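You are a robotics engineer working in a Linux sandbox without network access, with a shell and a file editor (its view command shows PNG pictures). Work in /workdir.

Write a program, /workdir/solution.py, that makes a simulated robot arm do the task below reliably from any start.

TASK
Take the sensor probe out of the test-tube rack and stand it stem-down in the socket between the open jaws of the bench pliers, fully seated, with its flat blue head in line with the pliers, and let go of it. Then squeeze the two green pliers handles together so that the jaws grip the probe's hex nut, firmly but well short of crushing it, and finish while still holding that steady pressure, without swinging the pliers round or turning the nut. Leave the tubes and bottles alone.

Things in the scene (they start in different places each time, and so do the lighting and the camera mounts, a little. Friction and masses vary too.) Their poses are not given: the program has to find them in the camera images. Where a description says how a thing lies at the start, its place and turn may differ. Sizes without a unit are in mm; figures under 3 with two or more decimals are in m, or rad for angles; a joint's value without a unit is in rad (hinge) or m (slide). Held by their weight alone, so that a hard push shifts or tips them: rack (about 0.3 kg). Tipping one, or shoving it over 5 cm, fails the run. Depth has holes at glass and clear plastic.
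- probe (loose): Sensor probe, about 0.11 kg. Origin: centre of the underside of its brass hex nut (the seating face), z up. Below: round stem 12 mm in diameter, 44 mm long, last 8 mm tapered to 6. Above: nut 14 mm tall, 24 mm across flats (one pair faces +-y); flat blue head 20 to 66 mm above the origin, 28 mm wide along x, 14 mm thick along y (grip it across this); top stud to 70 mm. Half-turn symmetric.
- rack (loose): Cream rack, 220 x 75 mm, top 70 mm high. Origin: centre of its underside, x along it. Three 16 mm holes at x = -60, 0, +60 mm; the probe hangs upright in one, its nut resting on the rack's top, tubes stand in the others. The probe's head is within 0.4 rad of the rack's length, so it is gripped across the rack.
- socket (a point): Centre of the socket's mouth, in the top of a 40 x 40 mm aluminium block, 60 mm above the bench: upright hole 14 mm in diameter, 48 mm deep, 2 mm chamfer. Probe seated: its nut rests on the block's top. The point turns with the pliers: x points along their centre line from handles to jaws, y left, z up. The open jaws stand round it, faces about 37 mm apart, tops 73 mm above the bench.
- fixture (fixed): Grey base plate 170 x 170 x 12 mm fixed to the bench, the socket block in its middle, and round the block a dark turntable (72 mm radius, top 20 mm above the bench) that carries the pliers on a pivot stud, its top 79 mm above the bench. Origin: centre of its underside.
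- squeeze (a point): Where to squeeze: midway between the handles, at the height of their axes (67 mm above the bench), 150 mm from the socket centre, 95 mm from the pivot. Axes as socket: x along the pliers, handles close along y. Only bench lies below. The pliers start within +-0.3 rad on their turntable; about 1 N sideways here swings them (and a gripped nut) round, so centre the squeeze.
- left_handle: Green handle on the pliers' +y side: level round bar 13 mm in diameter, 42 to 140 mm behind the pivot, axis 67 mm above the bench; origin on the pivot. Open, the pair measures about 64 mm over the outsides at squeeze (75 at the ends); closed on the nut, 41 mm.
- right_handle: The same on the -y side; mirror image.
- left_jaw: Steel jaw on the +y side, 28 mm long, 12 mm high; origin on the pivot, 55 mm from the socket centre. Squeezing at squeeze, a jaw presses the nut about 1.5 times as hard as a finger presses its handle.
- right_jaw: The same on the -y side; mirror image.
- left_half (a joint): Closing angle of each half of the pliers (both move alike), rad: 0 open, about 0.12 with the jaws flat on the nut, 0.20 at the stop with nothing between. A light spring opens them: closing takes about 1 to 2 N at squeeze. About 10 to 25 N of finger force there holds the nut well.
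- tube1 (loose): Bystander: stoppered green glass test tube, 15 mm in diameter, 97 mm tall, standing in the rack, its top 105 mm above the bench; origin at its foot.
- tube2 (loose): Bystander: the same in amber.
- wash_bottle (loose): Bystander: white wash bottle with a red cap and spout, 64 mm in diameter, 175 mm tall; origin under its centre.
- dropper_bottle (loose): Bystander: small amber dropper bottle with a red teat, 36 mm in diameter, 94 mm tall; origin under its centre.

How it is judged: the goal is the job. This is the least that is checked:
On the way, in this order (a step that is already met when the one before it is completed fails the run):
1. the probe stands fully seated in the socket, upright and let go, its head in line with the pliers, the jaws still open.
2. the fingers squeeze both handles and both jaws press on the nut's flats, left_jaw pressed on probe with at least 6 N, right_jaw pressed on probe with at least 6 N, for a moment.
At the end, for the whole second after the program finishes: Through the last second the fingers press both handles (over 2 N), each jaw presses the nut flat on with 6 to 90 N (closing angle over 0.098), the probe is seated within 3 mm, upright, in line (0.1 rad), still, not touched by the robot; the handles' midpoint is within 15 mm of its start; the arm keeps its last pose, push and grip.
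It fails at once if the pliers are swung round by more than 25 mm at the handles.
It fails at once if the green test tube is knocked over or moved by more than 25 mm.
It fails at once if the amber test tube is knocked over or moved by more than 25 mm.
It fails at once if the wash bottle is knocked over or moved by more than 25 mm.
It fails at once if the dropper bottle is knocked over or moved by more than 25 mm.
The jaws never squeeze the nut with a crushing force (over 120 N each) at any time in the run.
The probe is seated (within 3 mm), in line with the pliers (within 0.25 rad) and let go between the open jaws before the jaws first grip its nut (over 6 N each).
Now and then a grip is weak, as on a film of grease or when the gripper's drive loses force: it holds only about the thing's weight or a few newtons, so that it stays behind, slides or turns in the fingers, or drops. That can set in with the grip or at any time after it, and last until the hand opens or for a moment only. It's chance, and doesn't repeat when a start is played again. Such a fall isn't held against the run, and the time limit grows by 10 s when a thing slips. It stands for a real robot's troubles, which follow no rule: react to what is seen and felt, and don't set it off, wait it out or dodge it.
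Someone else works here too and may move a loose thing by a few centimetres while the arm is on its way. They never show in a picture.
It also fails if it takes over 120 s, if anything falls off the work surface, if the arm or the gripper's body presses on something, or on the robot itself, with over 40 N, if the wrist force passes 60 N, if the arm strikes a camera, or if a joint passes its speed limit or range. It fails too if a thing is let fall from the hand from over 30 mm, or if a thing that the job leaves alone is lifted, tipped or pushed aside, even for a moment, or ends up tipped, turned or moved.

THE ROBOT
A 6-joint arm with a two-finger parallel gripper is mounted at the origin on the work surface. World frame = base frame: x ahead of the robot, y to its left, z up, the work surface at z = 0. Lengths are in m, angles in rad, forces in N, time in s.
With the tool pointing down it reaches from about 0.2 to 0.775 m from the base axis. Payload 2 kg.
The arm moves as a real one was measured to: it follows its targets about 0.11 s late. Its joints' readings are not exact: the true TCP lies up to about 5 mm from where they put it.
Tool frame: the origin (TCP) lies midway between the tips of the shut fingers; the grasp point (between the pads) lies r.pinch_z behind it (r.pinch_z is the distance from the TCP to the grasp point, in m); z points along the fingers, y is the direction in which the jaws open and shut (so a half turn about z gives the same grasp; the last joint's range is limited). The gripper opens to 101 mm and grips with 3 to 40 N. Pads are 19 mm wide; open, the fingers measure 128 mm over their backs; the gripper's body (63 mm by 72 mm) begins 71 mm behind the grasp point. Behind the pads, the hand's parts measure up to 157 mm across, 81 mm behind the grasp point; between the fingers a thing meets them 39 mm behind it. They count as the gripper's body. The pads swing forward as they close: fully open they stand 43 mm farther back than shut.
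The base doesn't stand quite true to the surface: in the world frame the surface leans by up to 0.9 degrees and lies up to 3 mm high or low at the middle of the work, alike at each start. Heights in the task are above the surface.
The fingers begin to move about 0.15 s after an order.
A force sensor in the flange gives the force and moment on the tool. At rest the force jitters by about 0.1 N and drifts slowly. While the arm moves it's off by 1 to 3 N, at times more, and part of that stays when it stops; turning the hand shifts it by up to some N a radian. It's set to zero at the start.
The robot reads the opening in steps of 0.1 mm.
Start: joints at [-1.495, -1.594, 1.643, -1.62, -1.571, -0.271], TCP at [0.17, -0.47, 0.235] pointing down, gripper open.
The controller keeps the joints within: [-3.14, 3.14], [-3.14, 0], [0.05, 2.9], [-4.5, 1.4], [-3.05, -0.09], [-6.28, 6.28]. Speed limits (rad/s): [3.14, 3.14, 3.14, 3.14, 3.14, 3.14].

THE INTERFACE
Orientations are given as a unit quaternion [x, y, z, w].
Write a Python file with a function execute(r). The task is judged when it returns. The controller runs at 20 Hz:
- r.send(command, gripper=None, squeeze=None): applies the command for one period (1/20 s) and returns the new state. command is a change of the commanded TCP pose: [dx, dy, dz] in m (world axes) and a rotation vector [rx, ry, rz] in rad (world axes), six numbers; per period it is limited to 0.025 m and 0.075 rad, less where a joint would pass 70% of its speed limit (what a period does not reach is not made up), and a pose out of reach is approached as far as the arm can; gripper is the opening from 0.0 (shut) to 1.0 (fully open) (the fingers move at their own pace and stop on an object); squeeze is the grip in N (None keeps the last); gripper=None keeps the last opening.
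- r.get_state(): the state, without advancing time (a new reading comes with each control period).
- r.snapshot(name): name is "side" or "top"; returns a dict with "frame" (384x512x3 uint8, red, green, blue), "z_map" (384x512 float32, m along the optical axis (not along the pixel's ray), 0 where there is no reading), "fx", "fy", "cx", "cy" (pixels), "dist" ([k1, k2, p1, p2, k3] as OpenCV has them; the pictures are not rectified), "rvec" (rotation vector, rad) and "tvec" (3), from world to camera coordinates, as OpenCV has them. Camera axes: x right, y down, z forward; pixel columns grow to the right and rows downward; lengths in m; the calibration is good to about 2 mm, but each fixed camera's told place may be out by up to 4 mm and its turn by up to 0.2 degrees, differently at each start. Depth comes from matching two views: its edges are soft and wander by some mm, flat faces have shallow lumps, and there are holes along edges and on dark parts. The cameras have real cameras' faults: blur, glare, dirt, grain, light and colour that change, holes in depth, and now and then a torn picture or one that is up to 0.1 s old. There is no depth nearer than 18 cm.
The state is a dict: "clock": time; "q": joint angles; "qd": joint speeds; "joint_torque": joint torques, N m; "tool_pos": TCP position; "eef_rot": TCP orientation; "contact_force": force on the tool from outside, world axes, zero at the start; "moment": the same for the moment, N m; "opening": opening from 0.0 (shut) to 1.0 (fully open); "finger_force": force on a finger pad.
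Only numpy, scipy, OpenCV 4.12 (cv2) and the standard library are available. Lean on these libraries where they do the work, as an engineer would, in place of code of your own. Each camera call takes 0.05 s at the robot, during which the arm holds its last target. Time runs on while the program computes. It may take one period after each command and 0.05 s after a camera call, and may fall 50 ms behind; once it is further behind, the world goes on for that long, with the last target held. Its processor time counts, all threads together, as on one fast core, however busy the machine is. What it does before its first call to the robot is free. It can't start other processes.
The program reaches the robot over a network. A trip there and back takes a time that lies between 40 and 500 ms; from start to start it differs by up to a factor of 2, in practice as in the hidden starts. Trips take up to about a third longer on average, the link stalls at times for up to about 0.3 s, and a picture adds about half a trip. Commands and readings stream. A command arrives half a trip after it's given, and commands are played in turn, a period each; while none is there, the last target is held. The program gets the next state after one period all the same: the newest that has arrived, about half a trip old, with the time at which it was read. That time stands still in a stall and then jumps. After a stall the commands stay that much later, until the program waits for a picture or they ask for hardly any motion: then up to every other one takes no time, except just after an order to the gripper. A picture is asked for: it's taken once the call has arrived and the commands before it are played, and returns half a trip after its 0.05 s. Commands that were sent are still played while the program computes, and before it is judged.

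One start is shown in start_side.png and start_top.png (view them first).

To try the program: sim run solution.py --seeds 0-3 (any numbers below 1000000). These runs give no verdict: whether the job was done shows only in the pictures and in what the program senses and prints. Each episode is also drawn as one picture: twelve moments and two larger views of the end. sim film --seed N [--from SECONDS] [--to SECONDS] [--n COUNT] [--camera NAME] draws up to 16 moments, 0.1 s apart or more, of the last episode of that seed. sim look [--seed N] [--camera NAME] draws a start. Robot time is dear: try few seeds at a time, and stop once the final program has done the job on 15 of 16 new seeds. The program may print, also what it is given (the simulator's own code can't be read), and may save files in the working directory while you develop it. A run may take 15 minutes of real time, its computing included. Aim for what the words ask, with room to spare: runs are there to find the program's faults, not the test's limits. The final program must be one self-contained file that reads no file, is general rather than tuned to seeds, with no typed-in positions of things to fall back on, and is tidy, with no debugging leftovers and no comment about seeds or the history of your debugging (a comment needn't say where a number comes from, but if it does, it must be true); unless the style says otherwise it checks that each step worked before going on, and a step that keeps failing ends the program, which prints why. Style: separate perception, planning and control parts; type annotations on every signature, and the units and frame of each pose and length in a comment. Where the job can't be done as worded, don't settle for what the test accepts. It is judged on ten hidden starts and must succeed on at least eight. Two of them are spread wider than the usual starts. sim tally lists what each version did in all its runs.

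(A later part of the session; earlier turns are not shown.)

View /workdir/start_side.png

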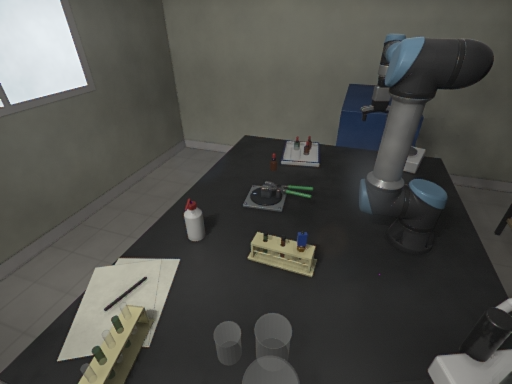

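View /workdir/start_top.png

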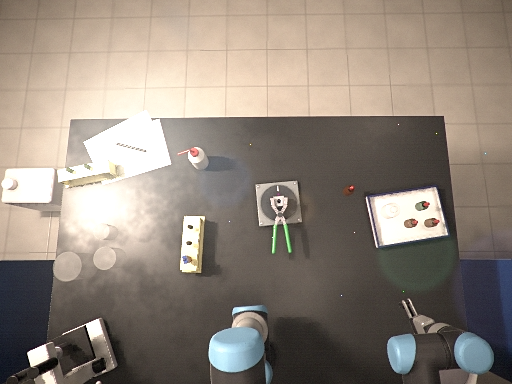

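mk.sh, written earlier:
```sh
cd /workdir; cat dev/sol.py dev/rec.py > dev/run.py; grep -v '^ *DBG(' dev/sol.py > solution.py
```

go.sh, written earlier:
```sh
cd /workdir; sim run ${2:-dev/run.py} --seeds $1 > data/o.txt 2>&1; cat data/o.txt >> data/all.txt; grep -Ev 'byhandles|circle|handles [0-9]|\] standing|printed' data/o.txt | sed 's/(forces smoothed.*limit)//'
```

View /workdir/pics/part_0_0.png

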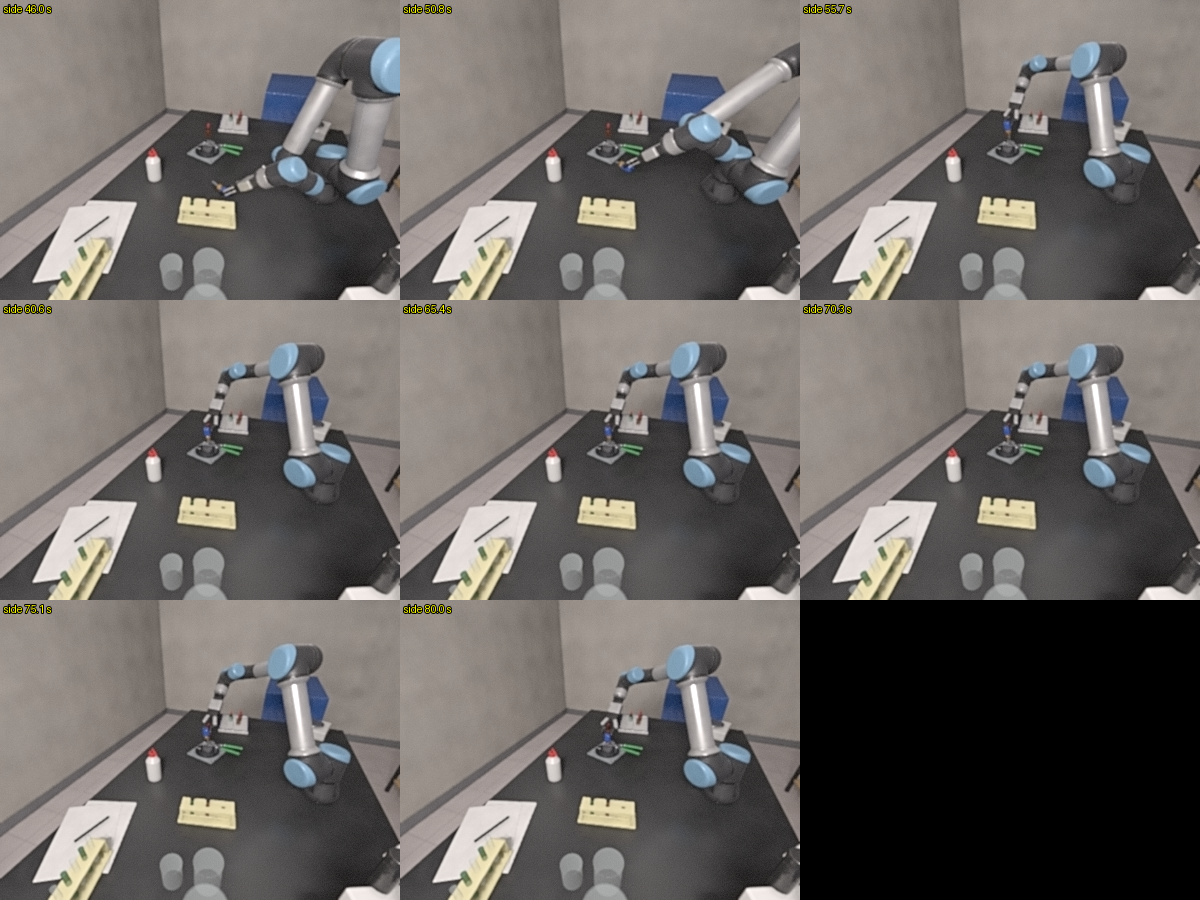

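```bash
cd /workdir; PYTHONPATH=dev python3 - <<'E'
from ed import Ed
e=Ed()
e.r("tool = Pose(probe.apply([0, 0, 0.038]), turn * POINTING_DOWN)","tool = Pose(probe.apply([0, 0, 0.037]), turn * POINTING_DOWN).at_height(PAD_WIDTH / 2 * np.sin(lean))")
e.r("FULL_OPENING, FINGER_LINK, FLANGE_BEHIND, WRIST_BEHIND = 0.101, 0.055, 0.233, 0.333","FULL_OPENING, PAD_WIDTH, FINGER_LINK, FLANGE_BEHIND, WRIST_BEHIND = 0.101, 0.019, 0.055, 0.233, 0.333")
e.r("    def relax(",'''    def unwind(self) -> None:
        """Turn the last joint back if it is so far round that the next move could wind it further."""
        angle = self.readings[-1]["q"][5]
        if abs(angle) > 2.0:
            back = -np.sign(angle) * min(abs(angle) - 1.5, 3.0)
            self.move(self.target * upright(0, 0, 0, back))

    def relax(''')
e.r("        self.arm.move(self.lookout, 0.45)\n","        self.arm.unwind()\n        self.arm.move(self.lookout, 0.45)\n")
e.r("""        self.socket = find_pliers_yaw(self.top, self.socket)
""","""        self.arm.settle()
        self.socket = find_pliers_yaw(self.top, self.socket)
""")
e.r("        arm.move(over * held.in_hand.inv(), 0.3)\n","        arm.move(over * held.in_hand.inv(), 0.3)\n        arm.settle()\n")
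e.r("        arm.move(grasp.at_height(TRAVEL_HEIGHT), 0.35)\n","        arm.move(grasp.at_height(TRAVEL_HEIGHT), 0.35)\n        arm.settle()\n")
e.r("        arm.move(around.at_height(TRAVEL_HEIGHT - 0.04), 0.45)\n","        arm.move(around.at_height(TRAVEL_HEIGHT - 0.04), 0.45)\n        arm.settle()\n")
e.w()
E
sh dev/mk.sh; cat dev/run.py dev/drop.py > dev/rundrop.py; sh dev/go.sh 1,3,10 dev/rundrop.py; sh dev/go.sh 20-29 | grep -Ev 'bears|closed|drawn'
```

```text
seed 1: ran (90.3 s, 0.69 s of it while the program computed)
  peaks : {'wrist_N': 11.21, 'joint_speed': 0.44}
    [2.5] probe [511.82 354.    70.  ] 0.101 True True socket [ 606.69 -134.73   60.  ] 0.156
    [16.8] touch 16.593 0.135 0.104
    [18.4] closed 13.346 21.698 [-0.22  0.04  1.39]
    [20.4] held [-3.68 -2.09  0.    1.37 -4.06  2.31] tip moved [-2.31 -4.06  0.22] 0.839
    [22.5] TEST DROP
    Trying again: the fingers do not hold the probe's head.
    [32.7] fallen 0.56 0.068 [   4.58    1.53 -143.19] -1.452 0.903
    [47.3] picked 26.573 26.553 [-1.82  0.32  3.38  0.78  0.18  0.04]
    [67.9] bears [ 0.42 -0.98  5.09] 26.613
    [68.1] short 4.493 miss [-1.08 -4.51  4.79] offset [ 2.34 -2.92  0.17]
    [77.9] seated? [ 1.92 -1.79  0.  ] 0.094 pliers 0.156
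    [87.4] holds 39.198 16.564 [-7.45 -0.3  10.29]
    [88.6] holds 39.077 17.972 [-0.94 -1.2   2.52]
    Done: the probe is seated and the pliers grip its nut.
    saved r23984
seed 3: ran (106.54 s, 0.71 s of it while the program computed)
  peaks : {'wrist_N': 12.76, 'joint_speed': 0.47}
    [3.5] probe [464.44 357.13  70.  ] 0.008 True True socket [ 619.06 -196.14   60.  ] -0.205
    [19.8] touch 16.833 -0.381 0.093
    [21.4] closed 13.467 21.787 [ 0.02 -0.1   1.22]
    [23.6] held [-2.96 -0.6   0.    2.4  -1.15  1.  ] tip moved [-0.57 -1.15  0.41] 0.934
    [25.8] TEST DROP
    Trying again: the fingers do not hold the probe's head.
    [37.9] fallen 0.506 0.075 [  1.     0.2  -55.43] -1.888 0.898
    [54.8] picked 13.346 21.521 [-0.97 -0.37  2.31  0.31 -0.    0.09]
    [81.0] bears [-0.27  0.23  4.64] 22.321
    [81.2] short -7.974 miss [-5.08  1.94 -7.67] offset [0.46 3.56 0.11]
    [93.7] seated? [-1.98  3.33  0.  ] 0.02 pliers -0.203
    [103.5] holds 39.318 16.273 [-7.43  3.07  9.6 ]
    [104.7] holds 39.077 17.903 [-0.51 -0.06  2.44]
    Done: the probe is seated and the pliers grip its nut.
    saved r35143
seed 10: ran (100.77 s, 0.78 s of it while the program computed)
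  peaks : {'wrist_N': 17.25, 'joint_speed': 0.41}
    [3.7] probe [548.87 300.85  70.  ] -0.251 True True socket [ 571.68 -237.13   60.  ] -0.218
    [19.9] touch 17.074 0.127 0.096
    [21.6] closed 13.346 21.72 [-0.08  0.23  1.2 ]
    [23.6] held [-1.68 -1.34 -0.    0.78 -1.57  1.11] tip moved [-0.91 -1.57 -0.22] 0.911
    [25.9] TEST DROP
    Trying again: the fingers do not hold the probe's head.
    [37.8] fallen 0.54 0.019 [ 0.57  1.5  -5.13] -2.1 0.924
    [54.0] picked 26.452 27.443 [ 0.26  0.06  3.25  0.55 -0.3   0.05]
    [80.7] bears [-1.67  0.42  6.1 ] 27.519
    [80.9] short -4.4 miss [-1.36 -3.31 -4.1 ] offset [-0.83  3.66  0.15]
    [88.1] seated? [-1.26  6.53  0.  ] -0.008 pliers -0.218
    [97.6] holds 39.318 16.414 [-6.89  3.05  9.61]
    [98.8] holds 39.077 18.021 [-0.27 -0.32  2.19]
    Done: the probe is seated and the pliers grip its nut.
    saved r67444
seed 1 drawn, picture: /workdir/pics/film_33_1.png
seed 3 drawn, picture: /workdir/pics/film_33_3.png
seed 10 drawn, picture: /workdir/pics/film_33_10.png
3 run
seed 20: ran (68.63 s, 0.63 s of it while the program computed)
  peaks : {'wrist_N': 15.56, 'joint_speed': 0.41}
    [3.8] probe [541.29 292.16  70.  ] 0.199 True True socket [ 667.62 -192.54   60.  ] -0.048
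    [20.7] touch 17.555 -0.176 0.088
    [24.6] held [-2.26  0.92 -0.    1.95  0.5  -0.13] tip moved [-0.31  0.5   0.78] 0.895
    [30.7] held [-2.41  3.61  0.27  0.82  0.   -2.55] tip moved [-1.57  0.    1.05] 0.91
    [30.8] held [-0.58  3.71 -7.17 -0.84  0.   -2.43] tip moved [-2.05 -0.    1.28] 0.912
    [47.8] short -1.895 miss [-0.12  1.47 -1.59] offset [-0.54  3.27  0.12]
    [55.7] seated? [1.66 2.07 0.  ] 0.023 pliers -0.046
    [65.5] holds 39.198 16.639 [-6.35  1.87  8.59]
    [66.7] holds 39.077 17.855 [-0.94  0.03  2.94]
    Done: the probe is seated and the pliers grip its nut.
    saved r58025
seed 21: ran (65.78 s, 0.61 s of it while the program computed)
  peaks : {'wrist_N': 17.13, 'joint_speed': 0.37}
    [3.5] probe [524.78 238.22  70.  ] 0.656 True True socket [ 618.27 -155.8    60.  ] -0.177
    [19.6] touch 19.118 0.151 0.072
    [23.6] held [ 2.64 -0.54 -0.    1.11 -1.27  1.4 ] tip moved [ 3.75 -1.27  0.86] 0.846
    [29.2] held [-2.82  5.39 42.02  0.12 -0.    0.14] tip moved [0.96 0.   5.45] 0.921
    [29.4] held [-0.45  5.14 19.42 -1.57  0.   -0.23] tip moved [-0.33  0.    4.9 ] 0.919
    [45.5] short -0.113 miss [-0.4   0.27  0.19] offset [-4.54 -3.22  0.14]
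    [53.1] seated? [-5.1   3.28  0.  ] -0.026 pliers -0.177
    [62.7] holds 39.318 16.332 [-7.01  2.77  9.57]
    [63.9] holds 39.077 17.97 [-0.11 -0.19  2.35]
    Done: the probe is seated and the pliers grip its nut.
    saved r42188
seed 22: ran (60.94 s, 0.67 s of it while the program computed)
  peaks : {'wrist_N': 15.53, 'joint_speed': 0.53}
    [2.9] probe [375.44 327.31  70.  ] 0.17 True True socket [ 662.2  -171.59   60.  ] 0.057
    [17.2] touch 18.036 -0.125 0.088
    [20.8] held [-3.91  1.8  -0.    2.59 -0.5   0.03] tip moved [-1.32 -0.5   1.83] 0.912
    [27.3] held [-3.88  5.19 12.27  1.22 -0.   -2.06] tip moved [-1.59  0.    3.12] 0.955
    [27.3] held [-1.2   4.82  5.81 -1.27  0.   -1.33] tip moved [-1.96  0.    3.49] 0.957
    [41.2] short -0.558 miss [ 0.95  0.49 -0.25] offset [-4.69  3.46  0.15]
    [48.3] seated? [-3.97  4.01  0.  ] 0.084 pliers 0.057
    [58.0] holds 39.198 16.637 [-6.86  1.02  9.53]
    [59.2] holds 38.957 17.827 [-0.85 -0.27  3.05]
    Done: the probe is seated and the pliers grip its nut.
    saved r22273
seed 23: ran (67.53 s, 0.68 s of it while the program computed)
  peaks : {'wrist_N': 20.16, 'joint_speed': 0.4}
    [3.6] probe [550.18 319.7   70.  ] 0.06 True True socket [ 571.04 -168.84   60.  ] -0.149
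    [20.0] touch 22.124 -0.14 0.091
    [24.4] held [-3.07 -0.89 -0.    1.8  -2.4   2.33] tip moved [-1.27 -2.4   1.44] 0.901
    [30.5] held [-2.54  4.87 41.76  1.18  0.   -0.34] tip moved [2.28 0.   4.45] 0.913
    [30.5] held [-0.54  4.97 41.99 -0.78  0.   -0.13] tip moved [2.34 0.   4.76] 0.914
    [47.1] short -0.517 miss [ 0.69 -0.33 -0.22] offset [-3.58  6.37  0.16]
    [54.6] seated? [-1.92  5.5   0.  ] 0.031 pliers -0.149
    [64.5] holds 39.198 16.23 [-8.19  2.35 10.09]
    [65.7] holds 38.957 17.971 [-0.62 -0.62  1.29]
    Done: the probe is seated and the pliers grip its nut.
    saved r53647
seed 24: ran (67.89 s, 0.68 s of it while the program computed)
  peaks : {'wrist_N': 15.53, 'joint_speed': 0.53}
    [3.5] probe [388.92 369.42  70.  ] 0.676 True True socket [ 656.47 -187.59   60.  ] 0.038
    [19.8] touch 16.593 0.167 0.065
    [23.5] held [  1.99 -12.27   0.     2.67  -5.86   5.93] tip moved [ 4.66 -5.86 -6.34] 0.912
    [30.4] held [  2.79   1.96 -43.94  -0.53   0.    -1.84] tip moved [-1.56  0.    0.04] 0.915
    [30.4] held [  0.6    2.03 -40.67   1.37   0.    -1.48] tip moved [-1.56  0.    0.48] 0.916
    [46.9] short -1.273 miss [ 0.75 -0.99 -0.97] offset [ 4.86 -3.07  0.16]
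    [54.6] seated? [ 1.32 -2.71  0.  ] -0.014 pliers 0.038
    [64.9] holds 39.198 16.703 [-6.82  0.94  9.86]
    [66.0] holds 39.077 17.915 [-0.83 -0.49  3.28]
    Done: the probe is seated and the pliers grip its nut.
    saved r31117
seed 25: ran (59.62 s, 0.62 s of it while the program computed)
  peaks : {'wrist_N': 17.14, 'joint_speed': 0.48}
    [2.6] probe [455.8  394.77  70.  ] -0.765 True True socket [ 619.98 -116.39   60.  ] -0.386
    [17.6] touch 18.517 -0.171 0.064
    [21.3] held [-3.6  -1.7   0.    0.77 -2.45  1.58] tip moved [-2.83 -2.45 -0.12] 0.867
    [27.1] held [  2.32   2.9  -91.16  -1.43   0.    -0.02] tip moved [-7.03  0.    2.52] 0.901
    [27.1] held [  0.28   2.61 -86.4   -0.72   0.    -0.69] tip moved [-7.94 -0.    1.59] 0.902
    [40.9] short -0.342 miss [-0.01 -1.07 -0.04] offset [5.78 1.28 0.16]
    [47.5] seated? [1.74 1.19 0.  ] 0.056 pliers -0.384
    [56.7] holds 39.318 16.342 [-7.57  2.28  9.77]
    [57.9] holds 39.077 18.048 [-0.09  0.03  2.35]
    Done: the probe is seated and the pliers grip its nut.
    saved r27973
seed 26: ran (59.34 s, 0.71 s of it while the program computed)
  peaks : {'wrist_N': 14.17, 'joint_speed': 0.45}
    [2.8] probe [445.25 320.56  70.  ] 0.699 True True socket [704.48 -93.85  60.  ] 0.307
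    [17.1] touch 16.112 -0.197 0.108
    [20.7] held [ 1.92 -7.44 -0.    0.26 -5.15  4.4 ] tip moved [ 2.17 -5.15 -3.04] 0.898
    [26.4] held [  3.14   5.44 -86.89  -1.04   0.    -1.61] tip moved [-5.45  0.    3.5 ] 0.955
    [26.5] held [  0.84   5.37 -86.57   1.13   0.    -1.11] tip moved [-5.55  0.    3.93] 0.955
    [39.5] short -0.344 miss [ 3.14 -1.11 -0.05] offset [4.2  4.6  0.14]
    [46.5] seated? [2.13 3.89 0.  ] 0.05 pliers 0.307
    [56.5] holds 39.198 17.03 [-5.23 -0.29  6.85]
    [57.6] holds 39.077 17.869 [-1.06 -0.58  2.91]
    Done: the probe is seated and the pliers grip its nut.
    saved r43829
seed 27: ran (67.87 s, 0.67 s of it while the program computed)
  peaks : {'wrist_N': 23.22, 'joint_speed': 0.45}
    [3.9] probe [462.31 298.4   70.  ] 0.103 True True socket [ 541.3  -145.45   60.  ] 0.143
    [20.1] touch 15.631 -0.138 0.096
    [23.7] held [-3.12 -0.81  0.    1.84 -0.58  1.24] tip moved [-1.27 -0.58  0.43] 0.892
    [29.7] held [-2.72  5.5  66.88 -0.4   0.   -1.05] tip moved [ 2.69 -0.    4.26] 0.882
    [29.8] held [-0.54  5.61 62.29 -2.44  0.   -0.97] tip moved [2.44 0.   4.47] 0.886
    [46.6] short -1.044 miss [-0.29  0.21 -0.74] offset [-5.82  5.46  0.14]
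    [54.6] seated? [-5.17  7.67  0.  ] -0.065 pliers 0.143
    [64.8] holds 39.318 16.453 [-5.88  0.84  9.7 ]
    [66.0] holds 39.077 17.858 [-0.27 -0.2   3.04]
    Done: the probe is seated and the pliers grip its nut.
    saved r42557
seed 28: ran (59.1 s, 0.66 s of it while the program computed)
  peaks : {'wrist_N': 21.47, 'joint_speed': 0.46}
    [2.9] probe [433.69 241.24  70.  ] -0.021 True True socket [572.43  43.27  60.  ] -0.553
    [16.7] touch 20.681 0.127 0.145
    [20.8] held [-2.15  0.04  0.    1.38 -0.71  0.36] tip moved [-0.77 -0.71  0.4 ] 0.913
    [25.2] held [  2.07   3.51 -19.08  -2.32  -0.    -0.66] tip moved [-1.91 -0.    2.83] 0.851
    [25.2] held [  0.31   3.18 -17.46  -0.74   0.    -0.77] tip moved [-1.95 -0.    2.39] 0.851
    [39.6] short -0.608 miss [-1.59 -0.52 -0.31] offset [ 3.72 -2.02  0.14]
    [46.5] seated? [-0.3   2.04  0.  ] 0.011 pliers -0.555
    [56.2] holds 39.318 16.517 [-7.19  2.93  9.89]
    [57.4] holds 39.077 18.017 [-0.61  1.24  1.86]
    Done: the probe is seated and the pliers grip its nut.
    saved r30535
seed 29: ran (67.01 s, 0.6 s of it while the program computed)
  peaks : {'wrist_N': 14.25, 'joint_speed': 0.42}
    [3.8] probe [453.72 174.88  70.  ] -0.208 True True socket [ 694.93 -170.88   60.  ] -0.371
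    [19.7] touch 18.998 0.192 0.098
    [23.7] held [-2.03  2.35 -0.    0.94  0.28 -0.49] tip moved [-1.09  0.28  1.86] 0.869
    [29.6] held [  1.89   3.36 -56.63  -3.65   0.     0.72] tip moved [-6.68  0.    3.94] 0.897
    [29.7] held [  0.37   3.23 -55.78  -2.5    0.     0.32] tip moved [-6.98  0.    3.42] 0.891
    [46.2] short -0.585 miss [-0.44  0.16 -0.29] offset [0.71 1.12 0.13]
    [54.0] seated? [-4.56  7.25  0.  ] 0.016 pliers -0.371
    [64.0] holds 39.198 16.699 [-7.67  2.37  9.14]
    [65.1] holds 39.077 17.921 [-1.11  0.21  2.6 ]
    Done: the probe is seated and the pliers grip its nut.
    saved r9856
10 run
```

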